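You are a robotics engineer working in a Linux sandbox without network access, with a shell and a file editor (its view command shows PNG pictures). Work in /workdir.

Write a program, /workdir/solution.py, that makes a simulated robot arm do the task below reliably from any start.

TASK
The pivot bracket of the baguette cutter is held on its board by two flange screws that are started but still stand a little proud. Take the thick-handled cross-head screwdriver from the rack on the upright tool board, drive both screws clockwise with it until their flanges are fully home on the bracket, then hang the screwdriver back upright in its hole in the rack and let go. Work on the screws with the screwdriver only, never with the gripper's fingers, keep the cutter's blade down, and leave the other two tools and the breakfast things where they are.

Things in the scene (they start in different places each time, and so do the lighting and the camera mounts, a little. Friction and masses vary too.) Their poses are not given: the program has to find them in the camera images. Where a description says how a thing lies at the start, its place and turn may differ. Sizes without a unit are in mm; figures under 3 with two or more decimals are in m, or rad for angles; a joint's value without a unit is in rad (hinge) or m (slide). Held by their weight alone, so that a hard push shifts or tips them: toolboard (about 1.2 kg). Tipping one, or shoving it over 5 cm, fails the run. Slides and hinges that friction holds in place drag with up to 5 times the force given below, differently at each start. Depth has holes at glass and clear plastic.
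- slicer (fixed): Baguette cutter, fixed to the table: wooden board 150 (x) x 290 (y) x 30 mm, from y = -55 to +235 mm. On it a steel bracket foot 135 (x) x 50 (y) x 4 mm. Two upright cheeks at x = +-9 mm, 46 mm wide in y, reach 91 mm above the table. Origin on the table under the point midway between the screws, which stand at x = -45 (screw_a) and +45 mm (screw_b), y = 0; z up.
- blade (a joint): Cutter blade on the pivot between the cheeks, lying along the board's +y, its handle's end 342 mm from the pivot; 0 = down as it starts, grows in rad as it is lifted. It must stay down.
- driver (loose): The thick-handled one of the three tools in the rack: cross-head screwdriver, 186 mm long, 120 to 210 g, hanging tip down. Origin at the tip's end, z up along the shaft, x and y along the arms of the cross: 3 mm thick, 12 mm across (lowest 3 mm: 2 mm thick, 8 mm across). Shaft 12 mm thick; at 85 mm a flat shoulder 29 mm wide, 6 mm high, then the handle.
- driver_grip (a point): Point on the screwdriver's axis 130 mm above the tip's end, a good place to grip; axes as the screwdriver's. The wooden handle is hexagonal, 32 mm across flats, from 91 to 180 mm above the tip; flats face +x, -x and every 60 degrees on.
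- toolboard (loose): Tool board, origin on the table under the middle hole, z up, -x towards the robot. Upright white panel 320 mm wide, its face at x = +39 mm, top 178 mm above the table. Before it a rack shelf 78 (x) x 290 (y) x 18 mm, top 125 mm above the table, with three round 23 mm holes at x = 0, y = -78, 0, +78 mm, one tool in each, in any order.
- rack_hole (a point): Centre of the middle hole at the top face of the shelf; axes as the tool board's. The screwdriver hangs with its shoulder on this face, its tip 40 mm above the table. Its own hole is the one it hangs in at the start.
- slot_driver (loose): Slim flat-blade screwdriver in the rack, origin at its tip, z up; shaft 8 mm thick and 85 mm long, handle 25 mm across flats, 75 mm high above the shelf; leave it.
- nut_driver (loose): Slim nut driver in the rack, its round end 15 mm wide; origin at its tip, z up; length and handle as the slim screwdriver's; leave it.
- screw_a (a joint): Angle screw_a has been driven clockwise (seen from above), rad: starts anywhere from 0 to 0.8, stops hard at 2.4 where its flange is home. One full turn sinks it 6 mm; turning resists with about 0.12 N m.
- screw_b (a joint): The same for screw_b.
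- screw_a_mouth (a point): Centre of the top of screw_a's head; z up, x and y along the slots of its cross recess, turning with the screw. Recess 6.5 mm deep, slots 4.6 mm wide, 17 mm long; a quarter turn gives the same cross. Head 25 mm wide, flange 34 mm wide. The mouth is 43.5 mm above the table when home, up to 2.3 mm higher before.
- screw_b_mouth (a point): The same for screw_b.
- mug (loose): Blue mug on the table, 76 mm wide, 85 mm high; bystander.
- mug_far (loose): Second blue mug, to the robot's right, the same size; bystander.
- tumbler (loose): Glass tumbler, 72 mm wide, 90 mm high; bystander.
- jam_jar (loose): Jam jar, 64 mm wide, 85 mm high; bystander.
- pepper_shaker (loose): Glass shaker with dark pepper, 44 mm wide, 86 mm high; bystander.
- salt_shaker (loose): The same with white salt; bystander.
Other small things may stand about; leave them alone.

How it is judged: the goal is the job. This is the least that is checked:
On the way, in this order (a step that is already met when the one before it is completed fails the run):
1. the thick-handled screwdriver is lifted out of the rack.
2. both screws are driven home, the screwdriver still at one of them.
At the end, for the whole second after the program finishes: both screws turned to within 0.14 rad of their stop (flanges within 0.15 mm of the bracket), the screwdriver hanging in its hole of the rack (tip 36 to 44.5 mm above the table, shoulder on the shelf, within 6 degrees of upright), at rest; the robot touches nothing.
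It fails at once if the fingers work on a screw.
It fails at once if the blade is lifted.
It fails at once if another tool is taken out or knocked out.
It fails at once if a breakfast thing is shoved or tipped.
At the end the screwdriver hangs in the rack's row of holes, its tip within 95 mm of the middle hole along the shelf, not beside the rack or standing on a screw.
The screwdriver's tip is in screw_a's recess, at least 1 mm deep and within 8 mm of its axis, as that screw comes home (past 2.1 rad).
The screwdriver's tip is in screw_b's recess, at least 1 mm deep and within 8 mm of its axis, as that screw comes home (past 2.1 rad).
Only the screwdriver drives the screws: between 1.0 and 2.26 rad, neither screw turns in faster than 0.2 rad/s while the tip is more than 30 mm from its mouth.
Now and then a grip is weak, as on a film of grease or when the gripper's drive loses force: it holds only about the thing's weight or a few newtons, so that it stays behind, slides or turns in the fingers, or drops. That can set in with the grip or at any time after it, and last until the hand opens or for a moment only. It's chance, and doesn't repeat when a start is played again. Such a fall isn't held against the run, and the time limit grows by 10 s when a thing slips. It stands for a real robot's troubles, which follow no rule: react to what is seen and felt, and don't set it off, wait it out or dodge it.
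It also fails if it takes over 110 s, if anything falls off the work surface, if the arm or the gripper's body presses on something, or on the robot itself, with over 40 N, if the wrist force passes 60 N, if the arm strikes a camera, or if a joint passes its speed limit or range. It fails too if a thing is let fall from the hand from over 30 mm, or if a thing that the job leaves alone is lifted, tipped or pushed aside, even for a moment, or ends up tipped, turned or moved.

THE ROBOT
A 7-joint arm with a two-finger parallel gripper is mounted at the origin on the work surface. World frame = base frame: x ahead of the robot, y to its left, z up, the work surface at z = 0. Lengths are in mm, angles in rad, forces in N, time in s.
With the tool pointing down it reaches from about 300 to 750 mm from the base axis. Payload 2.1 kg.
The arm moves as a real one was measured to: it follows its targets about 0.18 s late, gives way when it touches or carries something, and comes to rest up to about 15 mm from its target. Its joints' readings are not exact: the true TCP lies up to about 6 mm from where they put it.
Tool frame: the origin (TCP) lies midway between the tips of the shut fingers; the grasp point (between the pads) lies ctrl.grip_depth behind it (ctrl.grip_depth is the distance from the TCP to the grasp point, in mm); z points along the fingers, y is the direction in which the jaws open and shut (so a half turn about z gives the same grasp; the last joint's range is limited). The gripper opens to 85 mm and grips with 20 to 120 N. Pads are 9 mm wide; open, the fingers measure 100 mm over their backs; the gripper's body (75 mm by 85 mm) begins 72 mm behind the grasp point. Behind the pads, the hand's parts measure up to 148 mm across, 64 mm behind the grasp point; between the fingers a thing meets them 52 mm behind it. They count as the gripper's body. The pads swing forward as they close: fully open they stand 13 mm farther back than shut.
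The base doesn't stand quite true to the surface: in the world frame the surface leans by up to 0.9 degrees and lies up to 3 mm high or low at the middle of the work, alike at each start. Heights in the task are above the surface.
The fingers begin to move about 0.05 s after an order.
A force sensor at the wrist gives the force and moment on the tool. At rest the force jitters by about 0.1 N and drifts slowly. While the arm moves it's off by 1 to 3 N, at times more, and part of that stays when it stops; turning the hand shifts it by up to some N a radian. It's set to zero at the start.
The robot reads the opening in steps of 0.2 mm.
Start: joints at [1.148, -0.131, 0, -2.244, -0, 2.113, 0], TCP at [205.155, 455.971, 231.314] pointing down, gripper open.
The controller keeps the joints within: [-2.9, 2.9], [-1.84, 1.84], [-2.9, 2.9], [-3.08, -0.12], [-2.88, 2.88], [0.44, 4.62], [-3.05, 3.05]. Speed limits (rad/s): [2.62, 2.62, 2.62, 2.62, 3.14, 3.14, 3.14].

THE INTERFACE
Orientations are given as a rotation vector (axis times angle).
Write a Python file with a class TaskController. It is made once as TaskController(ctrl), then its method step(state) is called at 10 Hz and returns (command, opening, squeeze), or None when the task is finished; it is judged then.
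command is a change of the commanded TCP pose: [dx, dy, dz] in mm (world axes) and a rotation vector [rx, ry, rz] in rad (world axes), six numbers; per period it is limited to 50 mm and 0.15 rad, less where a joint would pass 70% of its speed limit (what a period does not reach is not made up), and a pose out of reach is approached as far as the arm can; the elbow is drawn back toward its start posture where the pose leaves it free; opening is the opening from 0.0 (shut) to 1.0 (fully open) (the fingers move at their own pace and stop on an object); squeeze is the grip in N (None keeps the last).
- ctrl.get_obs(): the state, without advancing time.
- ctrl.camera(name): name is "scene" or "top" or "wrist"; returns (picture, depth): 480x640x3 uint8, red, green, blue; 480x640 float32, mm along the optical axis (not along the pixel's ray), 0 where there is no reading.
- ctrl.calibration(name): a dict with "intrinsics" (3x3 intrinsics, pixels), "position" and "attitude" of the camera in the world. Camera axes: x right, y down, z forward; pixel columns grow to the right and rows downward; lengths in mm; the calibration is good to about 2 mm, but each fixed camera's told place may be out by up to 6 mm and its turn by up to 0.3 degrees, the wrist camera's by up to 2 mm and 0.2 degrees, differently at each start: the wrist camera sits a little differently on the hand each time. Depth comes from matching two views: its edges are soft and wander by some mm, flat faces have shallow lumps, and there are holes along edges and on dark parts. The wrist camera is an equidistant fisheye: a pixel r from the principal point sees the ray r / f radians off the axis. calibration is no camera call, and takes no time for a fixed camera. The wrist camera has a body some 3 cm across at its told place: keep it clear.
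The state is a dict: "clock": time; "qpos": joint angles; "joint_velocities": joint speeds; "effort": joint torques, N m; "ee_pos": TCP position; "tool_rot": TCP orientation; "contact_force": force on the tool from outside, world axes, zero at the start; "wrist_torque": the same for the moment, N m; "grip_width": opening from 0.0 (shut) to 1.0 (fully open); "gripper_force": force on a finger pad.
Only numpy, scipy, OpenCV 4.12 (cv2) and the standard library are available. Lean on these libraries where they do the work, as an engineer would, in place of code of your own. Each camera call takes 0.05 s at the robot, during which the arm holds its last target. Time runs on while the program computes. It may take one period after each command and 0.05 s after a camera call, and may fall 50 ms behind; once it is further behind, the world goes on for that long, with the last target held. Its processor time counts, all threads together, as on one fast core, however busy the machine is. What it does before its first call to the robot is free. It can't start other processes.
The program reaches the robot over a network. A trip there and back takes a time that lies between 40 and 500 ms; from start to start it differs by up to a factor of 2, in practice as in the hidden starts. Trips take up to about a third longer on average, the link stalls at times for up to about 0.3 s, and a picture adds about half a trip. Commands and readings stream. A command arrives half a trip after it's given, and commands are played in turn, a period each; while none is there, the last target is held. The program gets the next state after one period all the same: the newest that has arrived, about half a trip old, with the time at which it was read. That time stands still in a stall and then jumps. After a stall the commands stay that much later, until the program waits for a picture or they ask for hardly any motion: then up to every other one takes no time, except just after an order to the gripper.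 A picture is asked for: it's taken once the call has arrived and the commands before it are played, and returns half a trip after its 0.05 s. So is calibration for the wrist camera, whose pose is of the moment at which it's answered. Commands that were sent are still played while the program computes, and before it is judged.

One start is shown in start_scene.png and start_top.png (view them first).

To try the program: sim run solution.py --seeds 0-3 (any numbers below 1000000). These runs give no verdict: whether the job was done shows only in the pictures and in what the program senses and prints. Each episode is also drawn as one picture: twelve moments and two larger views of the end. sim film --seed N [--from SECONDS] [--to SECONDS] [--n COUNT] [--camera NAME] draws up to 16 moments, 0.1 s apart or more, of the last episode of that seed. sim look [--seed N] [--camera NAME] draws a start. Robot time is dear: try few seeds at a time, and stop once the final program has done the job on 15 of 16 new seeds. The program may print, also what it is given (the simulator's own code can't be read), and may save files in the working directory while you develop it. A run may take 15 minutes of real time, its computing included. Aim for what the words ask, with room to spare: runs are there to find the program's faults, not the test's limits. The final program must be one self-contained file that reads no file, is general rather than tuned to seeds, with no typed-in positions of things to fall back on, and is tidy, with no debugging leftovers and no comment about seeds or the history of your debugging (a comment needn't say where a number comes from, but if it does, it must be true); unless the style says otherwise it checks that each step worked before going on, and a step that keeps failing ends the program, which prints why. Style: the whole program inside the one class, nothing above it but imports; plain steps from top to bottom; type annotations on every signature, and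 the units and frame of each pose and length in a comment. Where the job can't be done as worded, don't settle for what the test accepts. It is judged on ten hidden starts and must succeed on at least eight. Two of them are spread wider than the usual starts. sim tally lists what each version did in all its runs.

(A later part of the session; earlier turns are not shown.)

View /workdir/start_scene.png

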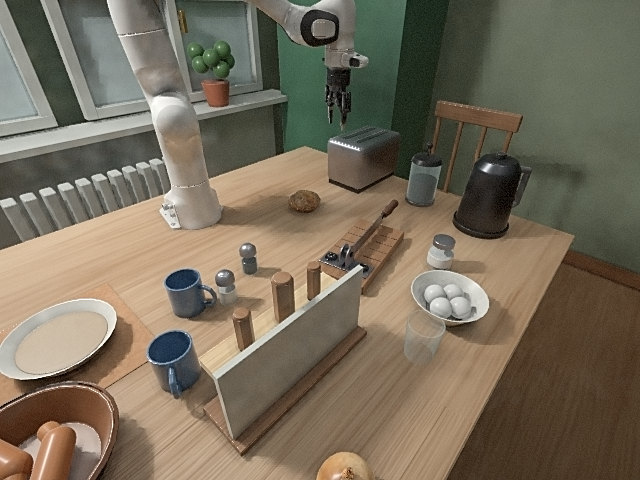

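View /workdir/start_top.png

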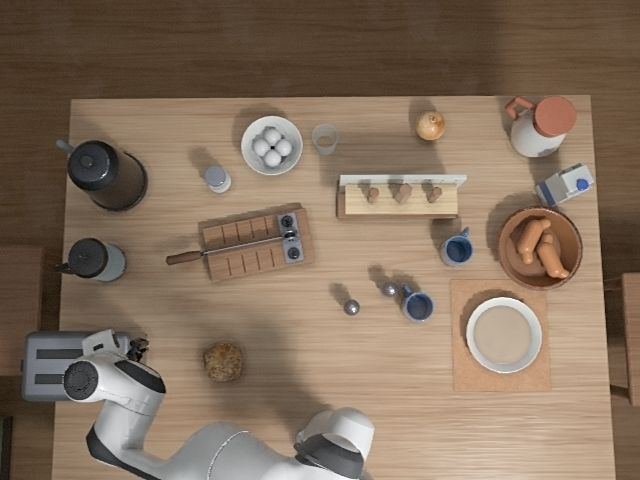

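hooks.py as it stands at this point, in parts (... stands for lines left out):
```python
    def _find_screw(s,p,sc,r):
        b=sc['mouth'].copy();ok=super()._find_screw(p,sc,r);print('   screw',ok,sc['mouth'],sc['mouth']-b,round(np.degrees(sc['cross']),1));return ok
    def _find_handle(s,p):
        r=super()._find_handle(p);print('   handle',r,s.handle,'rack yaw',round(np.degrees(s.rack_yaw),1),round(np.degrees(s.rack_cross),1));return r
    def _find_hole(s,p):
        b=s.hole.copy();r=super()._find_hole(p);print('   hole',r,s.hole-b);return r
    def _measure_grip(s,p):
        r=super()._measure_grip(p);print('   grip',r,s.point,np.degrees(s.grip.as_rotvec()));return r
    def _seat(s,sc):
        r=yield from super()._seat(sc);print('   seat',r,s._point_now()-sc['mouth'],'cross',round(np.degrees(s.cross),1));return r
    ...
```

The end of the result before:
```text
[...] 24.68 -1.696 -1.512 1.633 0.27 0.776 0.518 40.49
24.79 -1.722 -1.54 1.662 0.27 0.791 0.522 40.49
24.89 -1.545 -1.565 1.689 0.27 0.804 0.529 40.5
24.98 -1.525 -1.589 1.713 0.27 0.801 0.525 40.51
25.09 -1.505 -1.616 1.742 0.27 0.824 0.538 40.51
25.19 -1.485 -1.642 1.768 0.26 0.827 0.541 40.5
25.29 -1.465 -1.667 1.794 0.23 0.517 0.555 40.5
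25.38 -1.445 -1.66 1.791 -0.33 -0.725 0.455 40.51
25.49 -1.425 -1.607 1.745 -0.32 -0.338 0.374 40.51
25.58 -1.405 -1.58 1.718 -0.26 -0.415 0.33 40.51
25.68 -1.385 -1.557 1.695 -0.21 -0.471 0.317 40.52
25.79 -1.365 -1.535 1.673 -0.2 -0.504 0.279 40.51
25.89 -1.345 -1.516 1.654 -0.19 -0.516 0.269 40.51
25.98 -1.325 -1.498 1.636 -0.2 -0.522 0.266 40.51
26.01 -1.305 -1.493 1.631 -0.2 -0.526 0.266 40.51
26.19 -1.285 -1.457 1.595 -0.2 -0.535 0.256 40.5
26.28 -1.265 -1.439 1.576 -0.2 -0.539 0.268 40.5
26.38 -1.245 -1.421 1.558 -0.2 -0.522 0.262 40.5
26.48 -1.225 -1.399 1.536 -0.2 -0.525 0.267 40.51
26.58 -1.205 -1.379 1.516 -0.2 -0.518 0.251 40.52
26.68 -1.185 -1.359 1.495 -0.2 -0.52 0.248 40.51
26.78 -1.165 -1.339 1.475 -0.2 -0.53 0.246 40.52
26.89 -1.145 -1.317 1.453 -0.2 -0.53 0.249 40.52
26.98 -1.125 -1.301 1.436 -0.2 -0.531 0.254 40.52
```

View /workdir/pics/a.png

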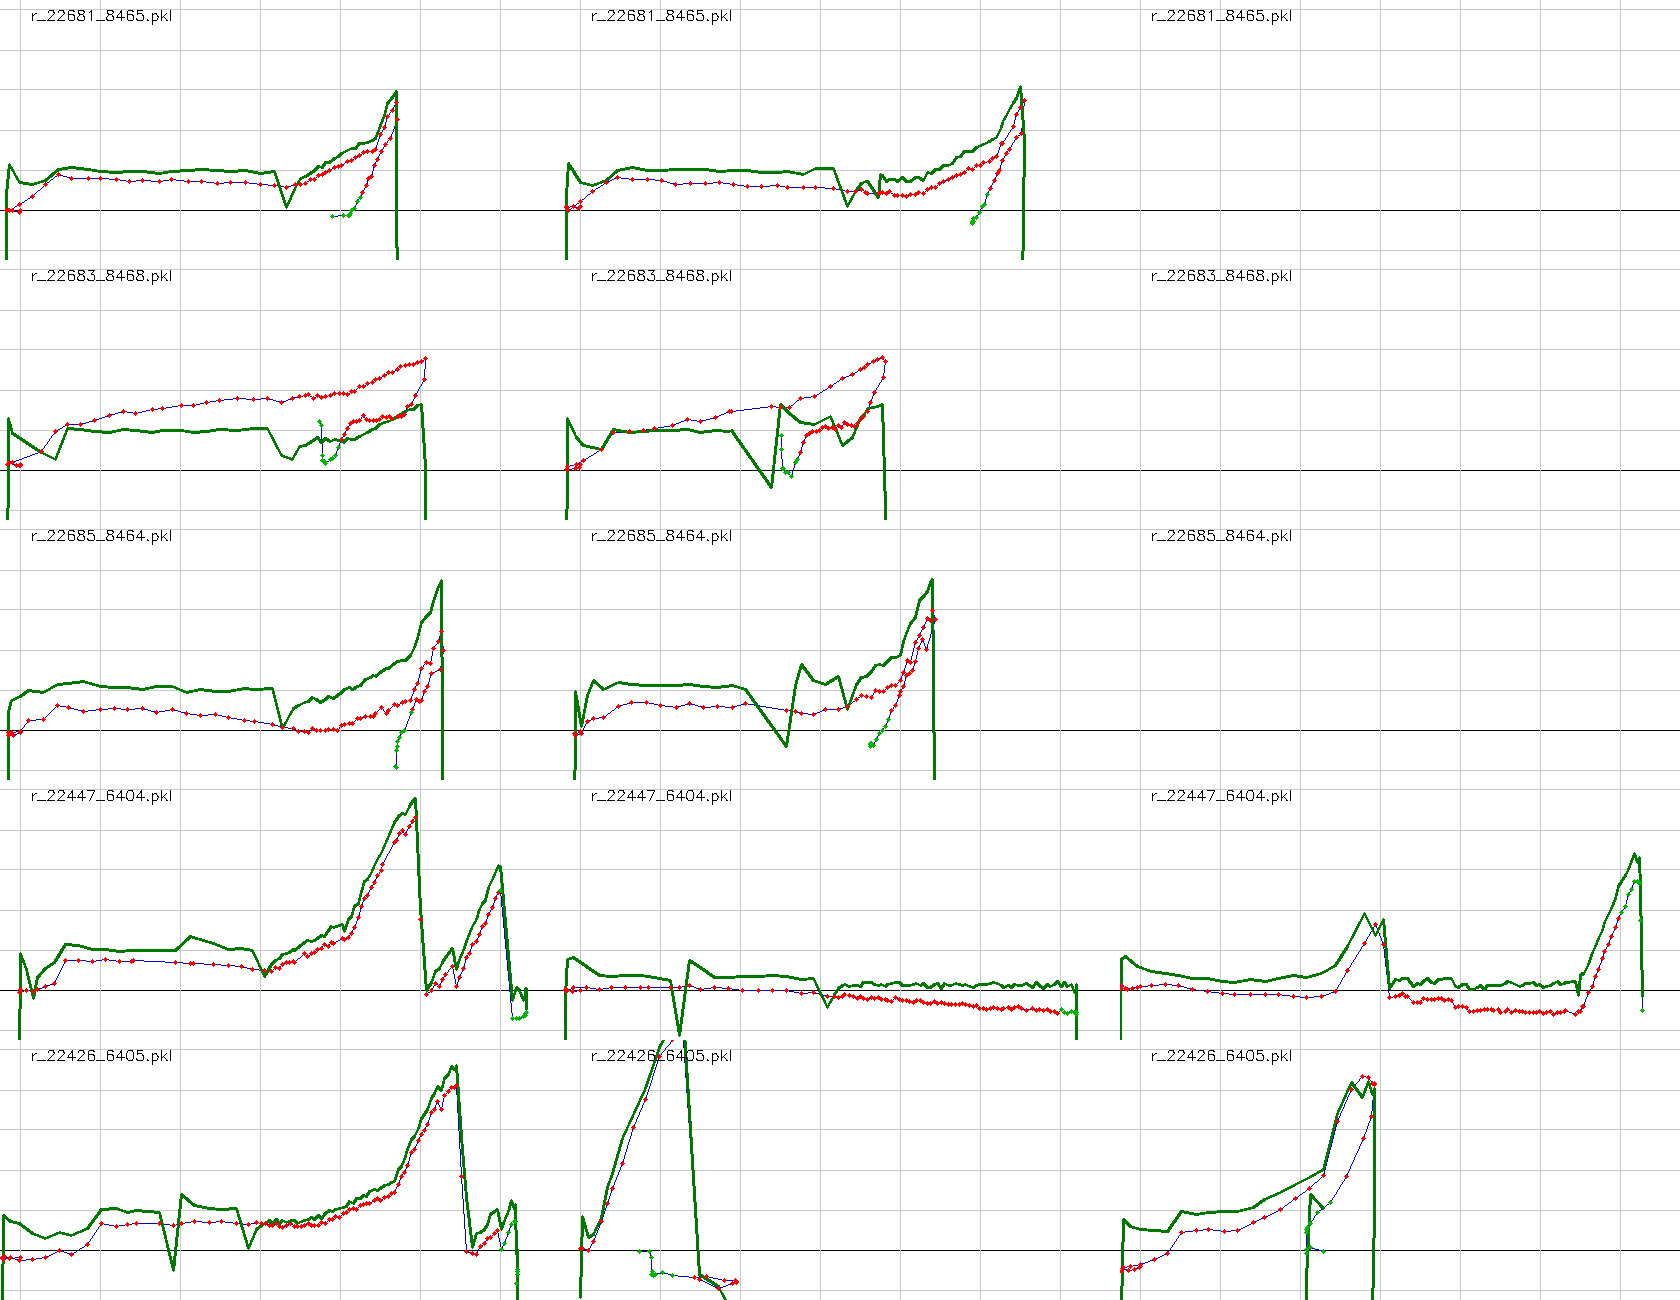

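```bash
cd /workdir; cat > rp.py <<'E'
import pickle,sys,numpy as np,cv2,importlib
from scipy.spatial.transform import Rotation as R
import solution
np.set_printoptions(precision=2,suppress=True,linewidth=200)
class C:
    grip_depth=18.7
    def __init__(s,pics,x): s.pics=pics;s.i=0;s.x=x
    def get_obs(s): return s.pics[s.i][3]
    def camera(s,n): return s.pics[s.i][2]
    def calibration(s,n):
        if n=='top': return s.x['top']
        o=s.get_obs();t=R.from_rotvec(o['tool_rot'])
        return dict(intrinsics=s.x['lens'],position=o['ee_pos']+t.apply(s.x['camera_pos']),attitude=(t*s.x['camera_rot']).as_rotvec())
def load(f):
    log,pics,x=pickle.load(open(f,'rb'));c=C(pics,x);t=solution.TaskController(c);t._survey();return t,c,log,pics
if __name__=='__main__':
  for f in sys.argv[1:]:
    t,c,log,pics=load(f);print(f)
    for i,p in enumerate(pics):
        if p[1]!='wrist' or 'take' in p[0]: continue
        c.i=i;pic=t._look(); 
        im,dep=p[2];
        import lib
        cal=c.calibration('wrist');pic['world']=lib.wcloud(dep,cal)[dep>0]
        r=[t._find_screw(pic,s,22 if i==1 else 10) for s in t.screws];d=t.screws[1]['mouth']-t.screws[0]['mouth']
        if i==1: y=np.arctan2(d[1],d[0])
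        print('  ',p[0],round(p[3]['clock'],1),[(round(float(np.degrees(s['cross']-y)%90),1),round(float(s['mouth'][2]),1)) if ok else None for s,ok in zip(t.screws,r)],round(np.degrees(y),1))
E
python3 rp.py data/r_*
```

```text
data/r_22426_6405.pkl
   inspect_screws 3.5 [(72.8, 47.4), (51.9, 49.5)] 4.2
   drive/approach 15.8 [(73.9, 48.5), (52.8, 49.8)] 4.2
   drive/approach 39.6 [(62.9, 46.8), (53.2, 49.9)] 4.2
   drive/approach 55.0 [(17.1, 47.7), (52.5, 50.0)] 4.2
   drive/approach 67.9 [(63.2, 47.1), (52.7, 50.2)] 4.2
   drive/approach 84.0 [(61.9, 46.8), (52.5, 50.0)] 4.2
data/r_22447_6404.pkl
   inspect_screws 3.3 [(18.6, 51.0), (73.6, 49.0)] 163.0
   drive/approach 16.2 [(20.0, 50.9), (72.0, 49.3)] 163.0
   drive/approach 36.6 [(13.1, 49.1), (72.8, 48.9)] 163.0
   drive/approach 56.4 [(13.6, 49.0), (73.5, 48.6)] 163.0
   drive/approach 85.4 [(13.4, 49.2), (73.3, 49.2)] 163.0
   drive/approach 97.5 [(13.3, 49.1), (72.6, 49.1)] 163.0
data/r_22681_8465.pkl
   inspect_screws 3.2 [(83.9, 45.9), (57.9, 46.7)] 16.2
   drive/approach 16.2 [(82.4, 46.7), (57.9, 47.8)] 16.2
   drive/approach 28.5 [(62.1, 44.8), (56.8, 47.5)] 16.2
   hang_up 42.9 [None, None] 16.2
   hang_up 51.9 [None, None] 16.2
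data/r_22683_8468.pkl
   inspect_screws 3.9 [(9.2, 48.0), (15.9, 48.6)] 9.4
   drive/approach 16.9 [(11.1, 49.5), (15.0, 49.2)] 9.4
   drive/approach 32.1 [(67.1, 47.0), (16.8, 49.1)] 9.4
   hang_up 45.0 [(68.3, 40.3), None] 9.4
   hang_up 53.3 [(67.2, 40.3), None] 9.4
data/r_22685_8464.pkl
   inspect_screws 4.0 [(1.0, 46.0), (17.6, 45.9)] 17.6
   drive/approach 17.4 [(2.5, 46.9), (19.7, 46.5)] 17.6
   drive/approach 32.5 [(62.5, 45.3), (17.3, 47.1)] 17.6
   hang_up 45.7 [(62.0, 41.7), (13.6, 41.6)] 17.6
   hang_up 53.6 [(61.9, 41.7), (13.3, 41.3)] 17.6
```

```bash
cd /workdir; cp solution.py v2_solution.py; cat > e2.py <<'E'
from ed import *
s=open('solution.py').read()
a=s.index('    PERIOD = 0.1'); b=s.index('    # ------------------------------------------------------------------ moving')
new='''    PERIOD = 0.1  # s
    DELAY = 6  # periods from a command until the readings show it
    FLIP = Rotation.from_rotvec([np.pi, 0.0, 0.0])  # tool pointing down at yaw 0
    LEVEL = np.eye(3)[:2]  # the two horizontal axes
    UP = np.array([0.0, 0.0, 1.0])

    # Screwdriver: mm along its axis from the tip, and mm from its axis.
    LENGTH = 186.0
    SHOULDER = 85.0
    GRIP_HEIGHT = 138.0
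    HALF_FLATS = 16.0
    SHAFT_RADIUS = 6.0

    # Heights above the table, mm.
    SHELF = 125.0
    HANGING_TOP = 226.0
    MOUTH = 45.0
    TRAVEL = 230.0  # of the tip while carrying: above the other tools
    OVER_CHEEKS = 118.0

    JAWS_CLEAR = 52.0 / 85.0  # opening that fits between the tools and the panel
    SQUEEZE = 120.0  # N
    PALM = 52.0  # mm behind the grasp point
    JOINT_FRICTION = 0.52  # N m that the last joint needs to turn without load
    SENSOR_ARM = 0.37  # m from the wrist sensor to the held tip

    def __init__(self, ctrl: Any) -> None:
        self.ctrl = ctrl
        self.state = ctrl.get_obs()
        self.opening = 1.0
        self.holding = False

        # The working point is the TCP, or the screwdriver's tip while it is held.
        self.point = np.zeros(3)  # mm, tool frame
        self.grip = Rotation.identity()  # tool frame: the axes kept upright, z towards the tip
        self.twist = 0.0  # of the handle about that z, from lying flat against the pads
        self.cross = 0.0  # yaw of the tip's cross less the hand's, without the twist

        # The commanded TCP pose and what it is made of: where the working point should be,
        # the trim that makes up for sag and friction, and the attitude Rz(yaw) * lean.
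        self.command_pos = np.array(self.state["ee_pos"], float)
        self.command_rot = Rotation.from_rotvec(self.state["tool_rot"])
        self.aim = self.command_pos.copy()
        self.trim = np.zeros(3)
        self.yaw = self._heading(self.command_rot)
        self.lean = self._spin(-self.yaw) * self.command_rot
        self.recent_trims = deque([self.trim.copy()] * self.DELAY, maxlen=self.DELAY)
        self.free_moment = np.zeros(3)  # wrist moment while the tip touches nothing

        self.steps = self._job()

    def step(self, state: dict) -> tuple[np.ndarray, float, float] | None:
        self.state = state
        try:
            return next(self.steps), self.opening, self.SQUEEZE
        except StopIteration:
            print("Done: both screws are home and the screwdriver hangs in its hole.")
        except self.Failed as reason:
            print(f"Stopped: {reason}.")
        return None

    # ------------------------------------------------------------------ the job

    def _job(self) -> Steps:
        self._learn_wrist_camera()
        self._survey()
        yield from self._inspect_screws()
        slipped = False
        for _ in range(7):
            try:
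                if slipped:
                    yield from self._recover()
                for screw in self.screws:
                    if not screw["home"]:
                        if not self.holding:
                            yield from self._take_from_rack()
                        yield from self._drive(screw)
                if self.holding:
                    yield from self._hang_up()
                yield from self._check_hanging()
                return
            except self.Slipped as sign:
                print(f"Recovering: {sign}.")
                slipped = True
        raise self.Failed("the screwdriver keeps slipping")

    def _inspect_screws(self) -> Steps:
        """Finds both screws with the wrist camera, from above the cutter."""
        middle = (self.screws[0]["mouth"] + self.screws[1]["mouth"]) / 2
        yaw = self._bearing(middle)
        view = np.r_[middle[:2] + 45.0 * self._unit(yaw), self._table(middle) + 270.0]
        yield from self._move(view, yaw, via=self.aim + 90.0 * self.UP)
        for _ in range(4):
            yield from self._rest()
            picture = self._look()
            found = [self._find_screw(picture, screw, 24.0) for screw in self.screws]
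            apart = np.linalg.norm(self.screws[0]["mouth"] - self.screws[1]["mouth"])
            if all(found) and abs(apart - 90.0) < 4.0:
                return
            yield from self._move(self.aim, self.yaw + 0.5)
        raise self.Failed("the two screws are not seen on the cutter")

    def _take_from_rack(self) -> Steps:
        """Grips the handle across two flats and lifts it part of the way out of its hole."""
        self.opening = self.JAWS_CLEAR
        for attempt in range(3):
            yield from self._move(self.handle + [12.0 - 12.0 * attempt, 0.0, 40.0], self.rack_yaw)
            yield from self._rest()
            if self._find_handle(self._look()):
                break
        else:
            raise self.Failed("the thick handle is not seen in the rack")
        yaw = self.rack_yaw + self._wrap(self.handle_yaw + np.pi / 6 - self.rack_yaw, np.pi / 3)
        self._retrim()
        yield from self._move(self.handle + 5.0 * self.UP, yaw)
        yield from self._settle(3.0, 2.5)

        depth = self.LENGTH - self.GRIP_HEIGHT + self.ctrl.grip_depth - 1.0  # of the TCP below the top
        yield from self._move(self.handle - (depth - 8.0) * self.UP, yaw, speed=120.0, steer=True)
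        yield from self._rest()
        self._find_handle(self._look())
        yield from self._move(self.handle - depth * self.UP, yaw)
        yield from self._settle(1.3, 3.0)
        self.cross = self.handle_yaw - yaw - self._wrap(self.handle_yaw - yaw - np.pi / 6, np.pi / 3)
        self.hole = self.handle - (self.LENGTH - self.SHOULDER) * self.UP

        yield from self._close()
        self._work_with(np.array([0.0, 0.0, self.LENGTH - depth]), Rotation.identity())
        self.holding = True
        yield from self._move(self.aim + 45.0 * self.UP, yaw, speed=150.0)
        yield from self._wait(2)
        self._check_grip(self._look(), 6.0)

    def _drive(self, screw: dict) -> Steps:
        """Seats the tip in one screw, turns it to its stop and lifts the tip out."""
        for _ in range(4):
            yield from self._approach(screw)
            if (yield from self._seat(screw)):
                self._check_grip(self._look())
                yield from self._turn(screw)
            yield from self._lift_off(screw)
            if screw["home"]:
                return
        raise self.Failed("a screw cannot be driven home")

    def _approach(self, screw: dict) -> Steps:
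        """Looks at screw and tip together, then holds the tip over the recess, turned to fit."""
        wound = self._bearing(screw["mouth"]) + 1.35  # leaves the last joint room for the whole drive
        yaw = wound + self._wrap(screw["cross"] - self.cross + self.twist - wound, np.pi / 2)
        for attempt in range(3):
            beside = screw["mouth"] + np.r_[(22.0 + 5.0 * attempt) * self._along_cutter(yaw), 14.0]
            yield from self._carry(beside, yaw)
            yield from self._rest()
            picture = self._look()
            self._check_grip(picture)
            if self._find_screw(picture, screw, 12.0):
                break
        else:
            raise self.Failed("a screw is not seen from close by")
        self._retrim()
        yaw += self._wrap(screw["cross"] - self.cross + self.twist - yaw, np.pi / 2)
        yield from self._move(screw["mouth"] + 4.0 * self.UP, yaw)
        yield from self._wait(self.DELAY)
        self._retrim()

    def _seat(self, screw: dict) -> Steps:
        """Presses the tip lightly on the head and slides it across until it drops into the recess.

        The arm sticks over several mm along its reach but hardly across it, so each pass runs
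        along the reach, on a line that is held by steering. Later passes try lines to either
        side and the other two ways in which the cross may lie to the handle's flats.
        """
        mouth, fitted_yaw, cross = screw["mouth"], self.yaw, self.cross
        outward = self._unit(self._bearing(mouth))
        across = self._unit(self._bearing(mouth) + np.pi / 2)
        self.free_moment = self.state["wrist_torque"].copy()
        yield from self._move(mouth - 8.0 * self.UP, fitted_yaw, speed=16.0)
        slack = 0.0  # mm of command that a reversal takes up
        for line, flats in ((0.0, 0), (1.3, 0), (0.0, 1), (0.0, -1), (-1.3, 0)):
            yaw = fitted_yaw + flats * np.pi / 6
            if abs(yaw - self.yaw) > 0.2:
                yield from self._move(self.aim, yaw)
            self.aim[:2] = mouth[:2] + line * across
            sense = np.sign((mouth - self._point_now())[:2] @ outward)
            self.trim[:2] += sense * slack * outward
            for tick in range(45):
                self._feel_grip()
                if self._depth_in(screw) > 2.8:
                    self.cross = cross + flats * np.pi / 3
                    return (yield from self._press_in(screw, yaw))
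                if sense * (self._point_now() - mouth)[:2] @ outward > 2.5:
                    break
                self.trim[:2] += sense * 0.55 * outward
                self.yaw = yaw + 0.09 * np.sin(0.8 * tick)
                self._steer(np.r_[across, 0.0][None])
                yield self._command()
            slack = 9.0
        return False

    def _press_in(self, screw: dict, yaw: float) -> Steps:
        """Rocks the tip about yaw under more pressure until its wider part is in as well."""
        for tick in range(20):
            if tick > 4 and self._depth_in(screw) > 5.8:
                break
            self.aim[2] = max(self.aim[2] - 2.5, screw["mouth"][2] - 20.0)
            self.yaw = yaw + 0.14 * np.sin(0.6 * tick)
            self._give_way()
            yield self._command()
        return self._depth_in(screw) > 2.8

    def _turn(self, screw: dict) -> Steps:
        """Turns clockwise until the screw stops hard, then takes the load off the tip.

        The screw runs at about 0.15 N m, tightens gently to about 0.35 N m and then stops,
        whereupon the load climbs by about 2 N m a radian as the pads yield. The last joint's
        effort gives the load's level, which the wrist sensor's drift hides; the wrist sensor
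        gives its slope, which the effort's jolts hide.
        """
        start = self._held_yaw()
        quick = max(1.7 - screw["turned"], 0.0)  # rad that cannot yet reach the stop
        yaws, moments, loads = [start], [self.state["wrist_torque"][2]], deque([0.0] * 3, maxlen=3)
        idle, speed, stopped = 0.0, 0.0, False
        while not stopped and idle < 1.0 and start - yaws[-1] < 3.1 and self._depth_in(screw) > 2.0:
            self._feel_grip()
            yaws.append(self._held_yaw())
            moments.append(self.state["wrist_torque"][2])
            loads.append(self.state["effort"][6] - self.JOINT_FRICTION)
            if np.median(loads) > 0.08:
                screw["turned"] += yaws[-2] - yaws[-1]
            else:
                idle += yaws[-2] - yaws[-1]
            earlier = np.flatnonzero(np.array(yaws) > yaws[-1] + 0.1)
            steep = len(earlier) > 0 and moments[-1] - moments[earlier[-1]] > 0.11
            stopped = steep and min(loads[-1], loads[-2]) > 0.42
            if start - self.yaw < quick:
                speed = min(speed + 0.3, 0.9)
            else:
                speed = 0.17 if np.median(loads) > 0.25 else 0.3
            self.yaw -= speed * self.PERIOD
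            self._give_way()
            yield self._command()
        screw["home"] = stopped and screw["turned"] > 1.2

        # Back by the pads' wind-up and a little of the tip's play, which leaves the screw as it is.
        release = yaws[-1] + max(loads[-1], 0.0) / 2.2 + 0.09
        for yaw in np.linspace(self.yaw, release, 6)[1:]:
            self.yaw = yaw
            self._give_way()
            yield self._command()
        yield from self._wait(2)

    def _lift_off(self, screw: dict) -> Steps:
        """Lifts the tip just clear of the screw and checks that the screwdriver came along."""
        yield from self._move(np.r_[self.aim[:2], screw["mouth"][2] + 10.0], self.yaw)
        yield from self._wait(3)
        picture = self._look()
        self._retrim()
        self._check_grip(picture)

    def _hang_up(self) -> Steps:
        """Carries the screwdriver to its hole, feeds the tip in and sets it down."""
        yaw = self.rack_yaw
        for _ in range(3):
            yield from self._carry(self.hole + np.r_[6.0 * self._unit(yaw), 55.0], yaw)
            yield from self._rest()
            picture = self._look()
            if not self._measure_grip(picture):
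                raise self.Slipped("the screwdriver is not in the hand")
            self._find_hole(picture)
            self._retrim()
            yield from self._move(self.hole + 8.0 * self.UP, yaw)
            yield from self._settle(2.0, 3.0)
            yield from self._move(self.hole - 16.0 * self.UP, yaw, steer=True)
            yield from self._wait(3)
            if self._measure_grip(self._look()) and self._point_now()[2] < self.hole[2] - 7.0:
                yield from self._set_down()
                return
        raise self.Failed("the tip does not enter its hole")

    def _set_down(self) -> Steps:
        """With the tip in its hole: lowers until the shelf bears the shoulder, lets go and rises."""
        hanging = self.hole - self.SHOULDER * self.UP
        yield from self._move(hanging + 7.0 * self.UP, self.yaw, speed=100.0, steer=True)
        yield from self._settle(1.8, 1.2)
        free = self.state["contact_force"][2]
        for _ in range(22):
            if self.state["contact_force"][2] - free > 2.0:
                break
            self.aim[2] -= 1.0
            yield self._command()
        self.handle_yaw = self.yaw + self.cross - self.twist
        self.handle = self.hole + (self.LENGTH - self.SHOULDER) * self.UP
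        yield from self._open(self.JAWS_CLEAR)
        yield from self._rise(self.handle[2] + 45.0)

    def _check_hanging(self) -> Steps:
        """Checks from above that the handle stands over its hole at the hanging height."""
        expected = self.hole + (self.LENGTH - self.SHOULDER) * self.UP
        for _ in range(2):
            yield from self._move(expected + [12.0, 0.0, 45.0], self.rack_yaw)
            yield from self._rest()
            if (self._find_handle(self._look()) and abs(self.handle[2] - expected[2]) < 5.0
                    and np.linalg.norm(self.handle - expected) < 13.0):
                return
        raise self.Failed("the screwdriver is not seen hanging in its hole")

    # ------------------------------------------------------------------ after a slip

    def _recover(self) -> Steps:
        """Ends with a sound grip, or with the screwdriver back in the rack."""
        self.holding = False
        yield from self._rest()
        if not self._measure_grip(self._look()):
            yield from self._open(self.JAWS_CLEAR)
            yield from self._fetch()
            return
        self.holding = True
        tip = self._point_now()
        if np.linalg.norm((tip - self.hole)[:2]) < 12.0 and tip[2] < self.hole[2] - 3.0:
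            yield from self._set_down()
            return
        screw = min(self.screws, key=lambda each: np.linalg.norm(each["mouth"] - tip))
        if np.linalg.norm((screw["mouth"] - tip)[:2]) > 45.0 or not (yield from self._regrip(screw)):
            yield from self._hang_up()

    def _regrip(self, screw: dict) -> Steps:
        """Clamps the screwdriver between a screw's head and the palm, and grips it afresh."""
        if self._tilt() > 0.2:
            return False
        mouth = screw["mouth"]
        if np.linalg.norm((self._point_now() - mouth)[:2]) > 6.0:
            yield from self._move(np.r_[self._point_now()[:2], mouth[2] + 10.0], self._held_yaw())
            yield from self._move(mouth + 8.0 * self.UP, self.yaw)
            yield from self._settle(3.0, 1.5)
        yield from self._move(np.r_[self.aim[:2], mouth[2] - 20.0], self._held_yaw(), speed=40.0)
        for _ in range(5):
            yield from self._wait(4)
            gap = self._palm_gap()
            if not self._measure_grip(self._look()):
                raise self.Slipped("the screwdriver is not in the hand")
            self.aim[2] = self._point_now()[2] - 17.0  # about 10 N
            if self._palm_gap() < 8.0 or gap - self._palm_gap() < 2.0:
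                break
        if self._palm_gap() < 8.0:
            yield from self._move(self.aim - self._palm_gap() * self.UP, self.yaw)
            self.holding, self.opening = False, 44.0 / 85.0
            yield from self._wait(3)
            yield from self._move(self.aim, self.yaw - self.twist)
            yield from self._wait(2)
            yield from self._close()
            self.holding = True
        yield from self._move(np.r_[self.aim[:2], mouth[2] + 14.0], self.yaw)
        yield from self._rest()
        if not self._measure_grip(self._look()):
            raise self.Slipped("the screwdriver is not in the hand")
        return (self.state["gripper_force"] > 0.5 * self.SQUEEZE and self._palm_gap() < 25.0
                and self._tilt() < 0.14 and abs(self.twist) < 0.2)

    def _fetch(self) -> Steps:
        """Finds the dropped screwdriver; if it is not in its hole, picks it up and hangs it there."""
        clear = self._table(self.aim) + 320.0
        yield from self._rise(clear)
        yield from self._move(np.r_[self.parking[:2], clear], self._bearing(self.parking))
        yield from self._wait(3)
        points = self._top_view()
        cap = self._within(points, self.handle, 22.0)
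        if np.count_nonzero(abs(cap[:, 2] - self.handle[2]) < 12.0) > 10:
            yield from self._move(np.r_[self.handle[:2], clear], self.rack_yaw)
            return
        place = self._find_newcomer(points)
        yaw = self._bearing(place)
        yield from self._move(np.r_[place[:2] + 50.0 * self._unit(yaw), clear - 50.0], yaw, via=self.aim)
        yield from self._rest()
        tip, axes = self._find_lying(self._look(), place)
        self._retrim()

        # The hand leans towards the tip, so that it can later hold the screwdriver upright.
        along = axes.apply(self.UP)
        grasp = tip - self.GRIP_HEIGHT * along + 3.0 * self.UP
        yaw += np.clip(self._wrap(self._bearing(-along) - yaw, 2 * np.pi), -2.9, 2.9)
        slant = self._choose_slant(points, grasp, yaw)
        self._work_with(np.array([0.0, 0.0, -self.ctrl.grip_depth]), Rotation.from_rotvec([0.0, slant, 0.0]))
        self.opening = 58.0 / 85.0
        yield from self._move(np.r_[grasp[:2], clear - 40.0], yaw)
        yield from self._move(grasp + 45.0 * self.UP, yaw, speed=300.0)
        yield from self._rest()
        self._retrim()
        yield from self._settle(3.0, 1.5)
        yield from self._move(grasp, yaw, speed=80.0, steer=True)
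        yield from self._settle(2.5, 1.5)
        yield from self._close()
        yield from self._move(grasp + 40.0 * self.UP, yaw, speed=100.0)
        yield from self._wait(2)

        lying = Rotation.from_rotvec([0.0, slant - np.pi / 2, 0.0])
        upright = self.grip
        self._work_with(self.point + lying.apply(self.GRIP_HEIGHT * self.UP), lying)
        if not self._measure_grip(self._look()):
            raise self.Slipped("the fallen screwdriver was not caught")
        self.holding = True
        lying, self.grip = self.grip, upright
        yield from self._move(np.r_[self.aim[:2], self._table(self.aim) + self.TRAVEL], yaw)
        self.grip = lying
        yield from self._hang_up()

    def _choose_slant(self, scene: np.ndarray, grasp: np.ndarray, yaw: float) -> float:
        """The hand's lean from the vertical at which it has room around grasp."""
        scene = self._within(scene, grasp, 330.0)
        scene = scene[(scene[:, 2] > grasp[2] + 8.0) & (scene[:, 2] < grasp[2] + 230.0)]
        for slant in (0.8, 0.55, 0.35):
            tool = self._spin(yaw) * self.FLIP * Rotation.from_rotvec([0.0, -slant, 0.0])
            hit = False
            for drop in (0.0, 40.0, 80.0, 120.0):  # the top camera sees only the tops of things
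                x, y, z = tool.inv().apply(scene - grasp - drop * self.UP).T
                fingers = (abs(x) < 16.0) & (abs(y) > 24.0) & (abs(y) < 44.0) & (z > -45.0) & (z < 20.0)
                body = (abs(x) < 45.0) & (abs(y) < 76.0) & (z < -62.0) & (z > -130.0)
                wrist = (x > -100.0) & (x < 60.0) & (abs(y) < 60.0) & (z < -130.0) & (z > -330.0)
                hit |= np.count_nonzero((fingers | body | wrist) & (scene[:, 2] - drop > grasp[2] + 8.0)) > 8
            if not hit:
                return slant
        raise self.Failed("the fallen screwdriver lies where the hand has no room")

'''
open('solution.py','w').write(s[:a]+new+s[b:])

sub('_command','''
    def _command(self) -> np.ndarray:
        """The change of the commanded TCP pose that follows from aim, trim, yaw and lean."""
        if self.holding and self._width() < 22.0:
            raise self.Slipped("the fingers have shut on nothing")
        rot = self._spin(self.yaw) * self.lean
        pos = self.aim + self.trim - rot.apply(self.point)
        change = np.r_[pos - self.command_pos, (rot * self.command_rot.inv()).as_rotvec()]
        self.command_pos, self.command_rot = pos, rot
        self.recent_trims.append(self.trim.copy())
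        return change
''')
rep("abs(yaw - start_yaw) + np.linalg.norm(righting)","abs(yaw - start_yaw) + 1.5 * np.linalg.norm(righting)")
sub('_carry','''
    def _carry(self, goal: np.ndarray, yaw: float) -> Steps:
        """Takes the tip to goal, over whatever stands between."""
        if np.linalg.norm(goal[:2] - self.aim[:2]) > 45.0:
            on_cutter = all(np.linalg.norm(end[:2] - self.screws[0]["mouth"][:2]) < 125.0
                            and end[2] < self._table(end) + self.OVER_CHEEKS for end in (self.aim, goal))
            height = self._table(goal) + (self.OVER_CHEEKS if on_cutter else self.TRAVEL)
            yield from self._move(np.r_[self.aim[:2], height], self.yaw)
            self.trim[:2] = 0.0
            yield from self._move(np.r_[goal[:2], height], yaw)
        yield from self._move(goal, yaw, speed=300.0)

    def _rise(self, height: float) -> Steps:
        """Takes the empty hand straight up to a TCP height (mm) as it leans, then sets it upright."""
        self._work_with(np.zeros(3), self.lean.inv() * self.FLIP)
        yield from self._move(np.r_[self.aim[:2], max(height, self.aim[2])], self.yaw, speed=200.0)
        self.grip, self.twist = Rotation.identity(), 0.0
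''')
sub('_close','''
    def _close(self) -> Steps:
        """Shuts the fingers and waits for the squeeze to build up."""
        self.opening = 0.0
        yield from self._wait(5)
        for _ in range(8):
            if self.state["gripper_force"] > 0.7 * self.SQUEEZE:
                return
            yield self._command()

    def _open(self, opening: float) -> Steps:
        """Lets go and waits until the fingers stand clear."""
        self.holding, self.opening = False, opening
        for _ in range(20):
            yield self._command()
            if self.state["grip_width"] > opening - 0.08:
                return
        raise self.Failed("the fingers do not open")
''')
rep("np.array([-moment[1], moment[0]]) / 0.37","np.array([-moment[1], moment[0]]) / self.SENSOR_ARM")
rep('''    def _point_now(''','''    def _feel_grip(self) -> None:
        if self.state["gripper_force"] < 0.4 * self.SQUEEZE:
            raise self.Slipped("the fingers have lost their force")

    def _check_grip(self, picture: dict, play: float = 2.0) -> None:
        """Measures the grip anew; the screwdriver must not have slid by more than play (mm), or swung."""
        reach, twist = self.point[2], self.twist
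        if not self._measure_grip(picture):
            raise self.Slipped("the screwdriver is not in the hand")
        if abs(self.point[2] - reach) > play or self._tilt() > 0.16 or abs(self.twist - twist) > 0.2:
            raise self.Slipped("the screwdriver has moved in the fingers")
        self._feel_grip()

    def _tilt(self) -> float:
        """Angle between the held screwdriver and the fingers."""
        return float(self.grip.magnitude())

    def _palm_gap(self) -> float:
        """Room between the handle's top and the palm, mm."""
        return self.point[2] - self.LENGTH + self.ctrl.grip_depth + self.PALM

    def _point_now(''')
rep('''    def _width(self) -> float:
''','''    def _width(self) -> float:
        """The opening, mm."""
''')
s=open('solution.py').read()
a=s.index('    def _survey('); b=s.index("        design = np.c_")
open('solution.py','w').write(s[:a]+'''    def _learn_wrist_camera(self) -> None:
        """Notes the wrist camera's pose on the hand and the ray of each pixel, in the tool frame."""
        wrist = self.ctrl.calibration("wrist")
        tool = Rotation.from_rotvec(self.state["tool_rot"])
        self.lens = wrist["intrinsics"]
        self.camera_pos = tool.inv().apply(wrist["position"] - self.state["ee_pos"])
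        self.camera_rot = tool.inv() * Rotation.from_rotvec(wrist["attitude"])
        x, y = self._pixel_grid(self.lens)
        off_axis = np.hypot(x, y) + 1e-9
        stretch = np.tan(off_axis) / off_axis
        rays = np.stack([x * stretch, y * stretch, np.ones_like(x)], -1)  # per mm of depth
        self.rays = rays @ self.camera_rot.as_matrix().T

    def _top_view(self) -> np.ndarray:
        """The top camera's depth points over the reachable part of the table."""
        top = self.ctrl.calibration("top")
        depth = self.ctrl.camera("top")[1]
        x, y = self._pixel_grid(top["intrinsics"])
        points = np.stack([x * depth, y * depth, depth], -1)[depth > 0]
        points = points @ Rotation.from_rotvec(top["attitude"]).as_matrix().T + top["position"]
        return points[self._cells(points)[1] & (points[:, 2] > -40.0)]

    def _cells(self, points: np.ndarray) -> tuple[tuple, np.ndarray]:
        """The map cells under points, and which of the points are over the map."""
        cells = np.floor((points[:, :2] - self.MAP_CORNER) / self.MAP_CELL).astype(int)
        inside = np.clip(cells, 0, np.array(self.MAP_SHAPE) - 1)
        return tuple(inside.T), np.all(cells == inside, axis=1)

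    def _survey(self) -> None:
        """Finds the table, the rack, the thick handle and the cutter in the top camera's depth."""
        self.parking = self.aim.copy()  # where the arm leaves the top camera a free view
        points = self._top_view()
        cells, cell = self._cells(points)[0], self.MAP_CELL
'''+s[b:])
rep('''        relief = np.zeros(shape)
''','''        relief = self.relief = np.zeros(self.MAP_SHAPE)  # greatest height above the table in each cell
''')
rep("score.argmax(), shape)","score.argmax(), score.shape)")
rep("corner + (np.array(peak)","self.MAP_CORNER + (np.array(peak)")
rep('''        cheeks = ((relief > 55.0) & (relief < 100.0)).astype(np.float32)
''','')
rep("of its board's outline and its cheeks.","of its board's outline; the screws are at the end with the cheeks.")
rep("self.rack_cross = self.rack_yaw  # yaw of the hanging tip's cross, a guess until it has been seated","self.handle_yaw = self.rack_yaw  # of the flat taken to be square to the tip's cross")
rep('''"turned": 0.0, "drag": []}''','''"turned": 0.0, "home": False}''')
rep("    JAWS_CLEAR = 52","""    # Height map of the reachable part of the table: corner and cell in mm, rows along x.
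    MAP_CORNER = np.array([200.0, -600.0])
    MAP_CELL = 5.0
    MAP_SHAPE = (132, 240)

    JAWS_CLEAR = 52""")
rep("np.s_[60:430, 130:520]","np.s_[20:430, 130:520]")
rep("def _find_handle(self, picture: dict) -> float | None:","def _find_handle(self, picture: dict) -> bool:")
rep("Updates the top of the hanging handle; returns the tool yaw that meets two of its flats.","Updates the top of the hanging handle and the yaw of its flats.")
s=open('solution.py').read().replace("            return None\n","            return False\n");open('solution.py','w').write(s)
rep('''        self.rack_cross += self._wrap(fit.x[2] - self.rack_cross, np.pi / 3)
        return self.rack_yaw + self._wrap(fit.x[2] + np.pi / 6 - self.rack_yaw, np.pi / 3)''','''        self.handle_yaw += self._wrap(fit.x[2] - self.handle_yaw, np.pi / 3)
        return True''')
sub('_measure_grip','''
    def _measure_grip(self, picture: dict) -> bool:
        """Fits the screwdriver to the depth between the fingers and makes its tip the working point."""
        x, y, z = picture["local"].T
        points = picture["local"][(abs(y) < 12.0) & (z < 180.0) & (z > -76.0) & ((x > -28.0) | (z > -50.0))]
        points = points[np.linalg.norm(np.cross(points - self.point, self.grip.apply(self.UP)), axis=1) < 70.0]
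        if self._width() < 22.0 or len(points) < 500:
            return False
        grid = np.arange(-0.5, 0.51, 0.05), np.arange(-12.0, 13.0, 3.0), np.arange(-60.0, 61.0, 4.0)
        fit = self._fit_driver(points, *self._search_driver(points, self.point, self.grip, *grid))
        if fit is None:
            return False
        tip, axes = fit
        grip = Rotation.align_vectors([axes.apply(self.UP)], [self.UP])[0]
        self.twist = self._wrap(self._heading(grip.inv() * axes), np.pi / 3)
        self._work_with(tip, grip)
        return True

    def _search_driver(self, points: np.ndarray, tip: np.ndarray, axes: Rotation, swings: np.ndarray,
                       asides: np.ndarray, alongs: np.ndarray) -> tuple[np.ndarray, Rotation]:
        """The best pose on a grid about (tip, axes): swung about its y at the grip, shifted in its x and z.

        The poses are in the frame of the points, z towards the tip and flats facing y.
        """
        pivot = tip - axes.apply(self.GRIP_HEIGHT * self.UP)
        local = axes.inv().apply(points[::len(points) // 300 + 1] - pivot)
        best = (-1.0, tip, axes)
        for swing in swings:
            turn = Rotation.from_rotvec([0.0, swing, 0.0])
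            x, y, z = turn.inv().apply(local).astype(np.float32).T
            radius = np.hypot(x - asides.astype(np.float32)[:, None, None], y)
            height = np.float32(self.GRIP_HEIGHT) - z + alongs.astype(np.float32)[:, None]
            handle = np.maximum(radius - 17.0, np.maximum(88.0 - height, height - self.LENGTH))
            shaft = np.maximum(radius - self.SHAFT_RADIUS, np.maximum(-height, height - 91.0))
            score = np.maximum(3.5 - abs(np.minimum(handle, shaft)), 0.0).sum(axis=-1)
            i, j = np.unravel_index(score.argmax(), score.shape)
            if score[i, j] > best[0]:
                shifted = (axes * turn).apply([asides[i], 0.0, alongs[j] + self.GRIP_HEIGHT])
                best = (score[i, j], pivot + shifted, axes * turn)
        return best[1:]

    def _fit_driver(self, points: np.ndarray, tip: np.ndarray, axes: Rotation) -> tuple[np.ndarray, Rotation] | None:
        """Refines a pose from _search_driver on the flats, the top and the shaft; None if they do not fit."""
        for gate, twists in ((5.0, (0.0, 0.35, -0.35)), (3.0, (0.0,))):
            local = (points - tip) @ axes.as_matrix()
            height, radius = -local[:, 2], np.hypot(local[:, 0], local[:, 1])
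            handle = local[(height > 98.0) & (height < 172.0) & (abs(radius - 17.0) < gate)]
            shaft = local[(height > 14.0) & (height < 55.0) & (abs(radius - self.SHAFT_RADIUS) < gate)]
            top = height[(radius < 10.0) & (abs(height - self.LENGTH) < gate)]
            if len(handle) < 200:
                return None
            handle = handle[::len(handle) // 600 + 1]

            def misfit(pose: np.ndarray) -> np.ndarray:
                """pose: the tip's shift (mm), the axis' slopes and the twist."""
                on_handle, on_shaft = (part[:, :2] - pose[:2] - np.outer(part[:, 2], pose[2:4])
                                       for part in (handle, shaft))
                return np.r_[self._off_hexagon(on_handle, pose[4] + np.pi / 6),
                             np.linalg.norm(on_shaft, axis=1) - self.SHAFT_RADIUS]

            fit = min((least_squares(misfit, [0.0, 0.0, 0.0, 0.0, twist], loss="cauchy", f_scale=0.5,
                                     x_scale=[1.0, 1.0, 0.01, 0.01, 0.05], max_nfev=8) for twist in twists),
                      key=lambda result: result.cost)
            tip = tip + axes.apply([*fit.x[:2], self.LENGTH - np.median(top) if len(top) > 100 else 0.0])
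            axes = axes * Rotation.from_rotvec([-fit.x[3], fit.x[2], 0.0]) * self._spin(fit.x[4])
        return (tip, axes) if np.median(abs(fit.fun)) < 0.7 else None

    def _rise_over_relief(self, points: np.ndarray) -> np.ndarray:
        """How far each point stands above what was there at the start, mm."""
        before = cv2.dilate(self.relief, np.ones((3, 3)))[self._cells(points)[0]]
        return points[:, 2] - points[:, :2] @ self.plane[:2] - self.plane[2] - before

    def _find_newcomer(self, points: np.ndarray) -> np.ndarray:
        """The middle of the top of the largest low thing that was not there at the start."""
        new = points[(self._rise_over_relief(points) > 14.0) & (points[:, 2] < self._table(self.hole) + 85.0)]
        cells = self._cells(new)[0]
        marked = np.zeros(self.MAP_SHAPE, np.uint8)
        marked[cells] = 1
        blobs = cv2.connectedComponents(cv2.morphologyEx(marked, cv2.MORPH_OPEN, np.ones((3, 3))))[1][cells]
        if np.count_nonzero(blobs) < 60:
            raise self.Failed("the fallen screwdriver is not seen lying within reach")
        return np.median(new[blobs == np.bincount(blobs[blobs > 0]).argmax()], axis=0)

    def _find_lying(self, picture: dict, place: np.ndarray) -> tuple[np.ndarray, Rotation]:
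        """The tip and the axes (z towards the tip) of the screwdriver whose handle lies at place."""
        points = self._within(picture["world"], place, 170.0)
        points = points[(self._rise_over_relief(points) > 6.0) & (abs(points[:, 2] - place[2]) < 35.0)]
        handle = self._within(points, place, 25.0)
        if len(handle) > 100:
            level = np.percentile(handle[:, 2], 75) - self.HALF_FLATS
            axes = Rotation.from_rotvec([np.pi / 2, 0.0, 0.0])
            tip = np.r_[place[:2], level] + axes.apply(self.GRIP_HEIGHT * self.UP)
            grid = np.arange(0.0, 2 * np.pi, 0.06), np.arange(-16.0, 17.0, 4.0), np.arange(-32.0, 33.0, 4.0)
            fit = self._fit_driver(points, *self._search_driver(points, tip, axes, *grid))
            if fit is not None:
                return fit
        raise self.Failed("the fallen screwdriver's pose cannot be made out")
''')
rep("level - 4.0]","level - 3.0]")
rep('''    @staticmethod
    def _spin(''','''    @staticmethod
    def _bearing(vector: np.ndarray) -> float:
        return float(np.arctan2(vector[1], vector[0]))

    @staticmethod
    def _spin(''')
E
python3 e2.py
sed -i 's/s.rack_cross/s.handle_yaw/; s/np.degrees(s.grip.as_rotvec()));/np.degrees(s.grip.as_rotvec()),round(np.degrees(s.twist),1));/; s/print(.   turn.,r,/print("   turn",sc["home"],round(sc["turned"],2),/; s/np.array(\[np.median(\[l\[.wrist_torque.\]\[2\] for l in L\]),max(l\[.wrist_torque.\]\[2\] for l in L)\])/np.array([np.median([l["effort"][6] for l in L]),max(l["effort"][6] for l in L)])-.52/' hooks.py
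sed -i 's/t=solution.TaskController(c);t._survey()/t=solution.TaskController(c);t._learn_wrist_camera();t._survey()/' rp.py
cat > t1.py <<'E'
from rp import *
import glob,time
for f in sorted(glob.glob('data/r_2268*')):
    t,c,log,pics=load(f);print(f)
    for i,p in enumerate(pics):
        if i<4: continue
        c.i=i;t0=time.process_time();pic=t._look();t1=time.process_time();t.point=np.array([3,0,140.]);t.grip=R.from_rotvec([0,.1,0])
        ok=t._measure_grip(pic);print(p[0],ok,t.point,np.degrees(t.grip.as_rotvec()),round(np.degrees(t.twist),1),round(t1-t0,3),round(time.process_time()-t1,3))
E
OMP_NUM_THREADS=1 OPENBLAS_NUM_THREADS=1 python3 t1.py
```

```text
data/r_22681_8465.pkl
take_from_rack True [ -0.16   3.22 120.89] [-0.91 -0.1   0.  ] -0.8 0.007 0.025
drive/approach True [  0.04   2.53 120.82] [-0.68 -0.08  0.  ] -0.4 0.008 0.022
drive/approach True [  0.05   2.8  120.84] [-0.76 -0.04  0.  ] -1.1 0.007 0.023
hang_up True [ -0.07   3.63 120.89] [-1.09 -0.06  0.  ] -0.6 0.006 0.022
hang_up False [  3.   0. 140.] [0.   5.73 0.  ] -0.6 0.006 0.004
data/r_22683_8468.pkl
take_from_rack True [ -1.21   1.76 120.79] [-0.73 -0.53  0.  ] 1.0 0.006 0.023
drive/approach True [ -1.22   1.98 120.77] [-0.81 -0.55  0.  ] 0.5 0.007 0.023
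drive/approach True [ -0.93   1.55 120.81] [-0.62 -0.45  0.  ] 0.4 0.006 0.023
hang_up True [ -1.17   1.77 120.82] [-0.74 -0.53  0.  ] 0.6 0.006 0.023
hang_up False [  3.   0. 140.] [0.   5.73 0.  ] 0.6 0.006 0.004
data/r_22685_8464.pkl
take_from_rack True [  4.35   1.67 120.13] [-0.58  1.81  0.  ] 3.7 0.007 0.022
drive/approach True [  4.67   1.68 120.08] [-0.64  1.92  0.  ] 3.7 0.008 0.022
drive/approach True [  4.65   1.57 120.08] [-0.6  1.9  0. ] 4.1 0.006 0.022
hang_up True [  4.39   1.79 120.12] [-0.63  1.8   0.  ] 3.6 0.006 0.021
hang_up False [  3.   0. 140.] [0.   5.73 0.  ] 3.6 0.006 0.004
```

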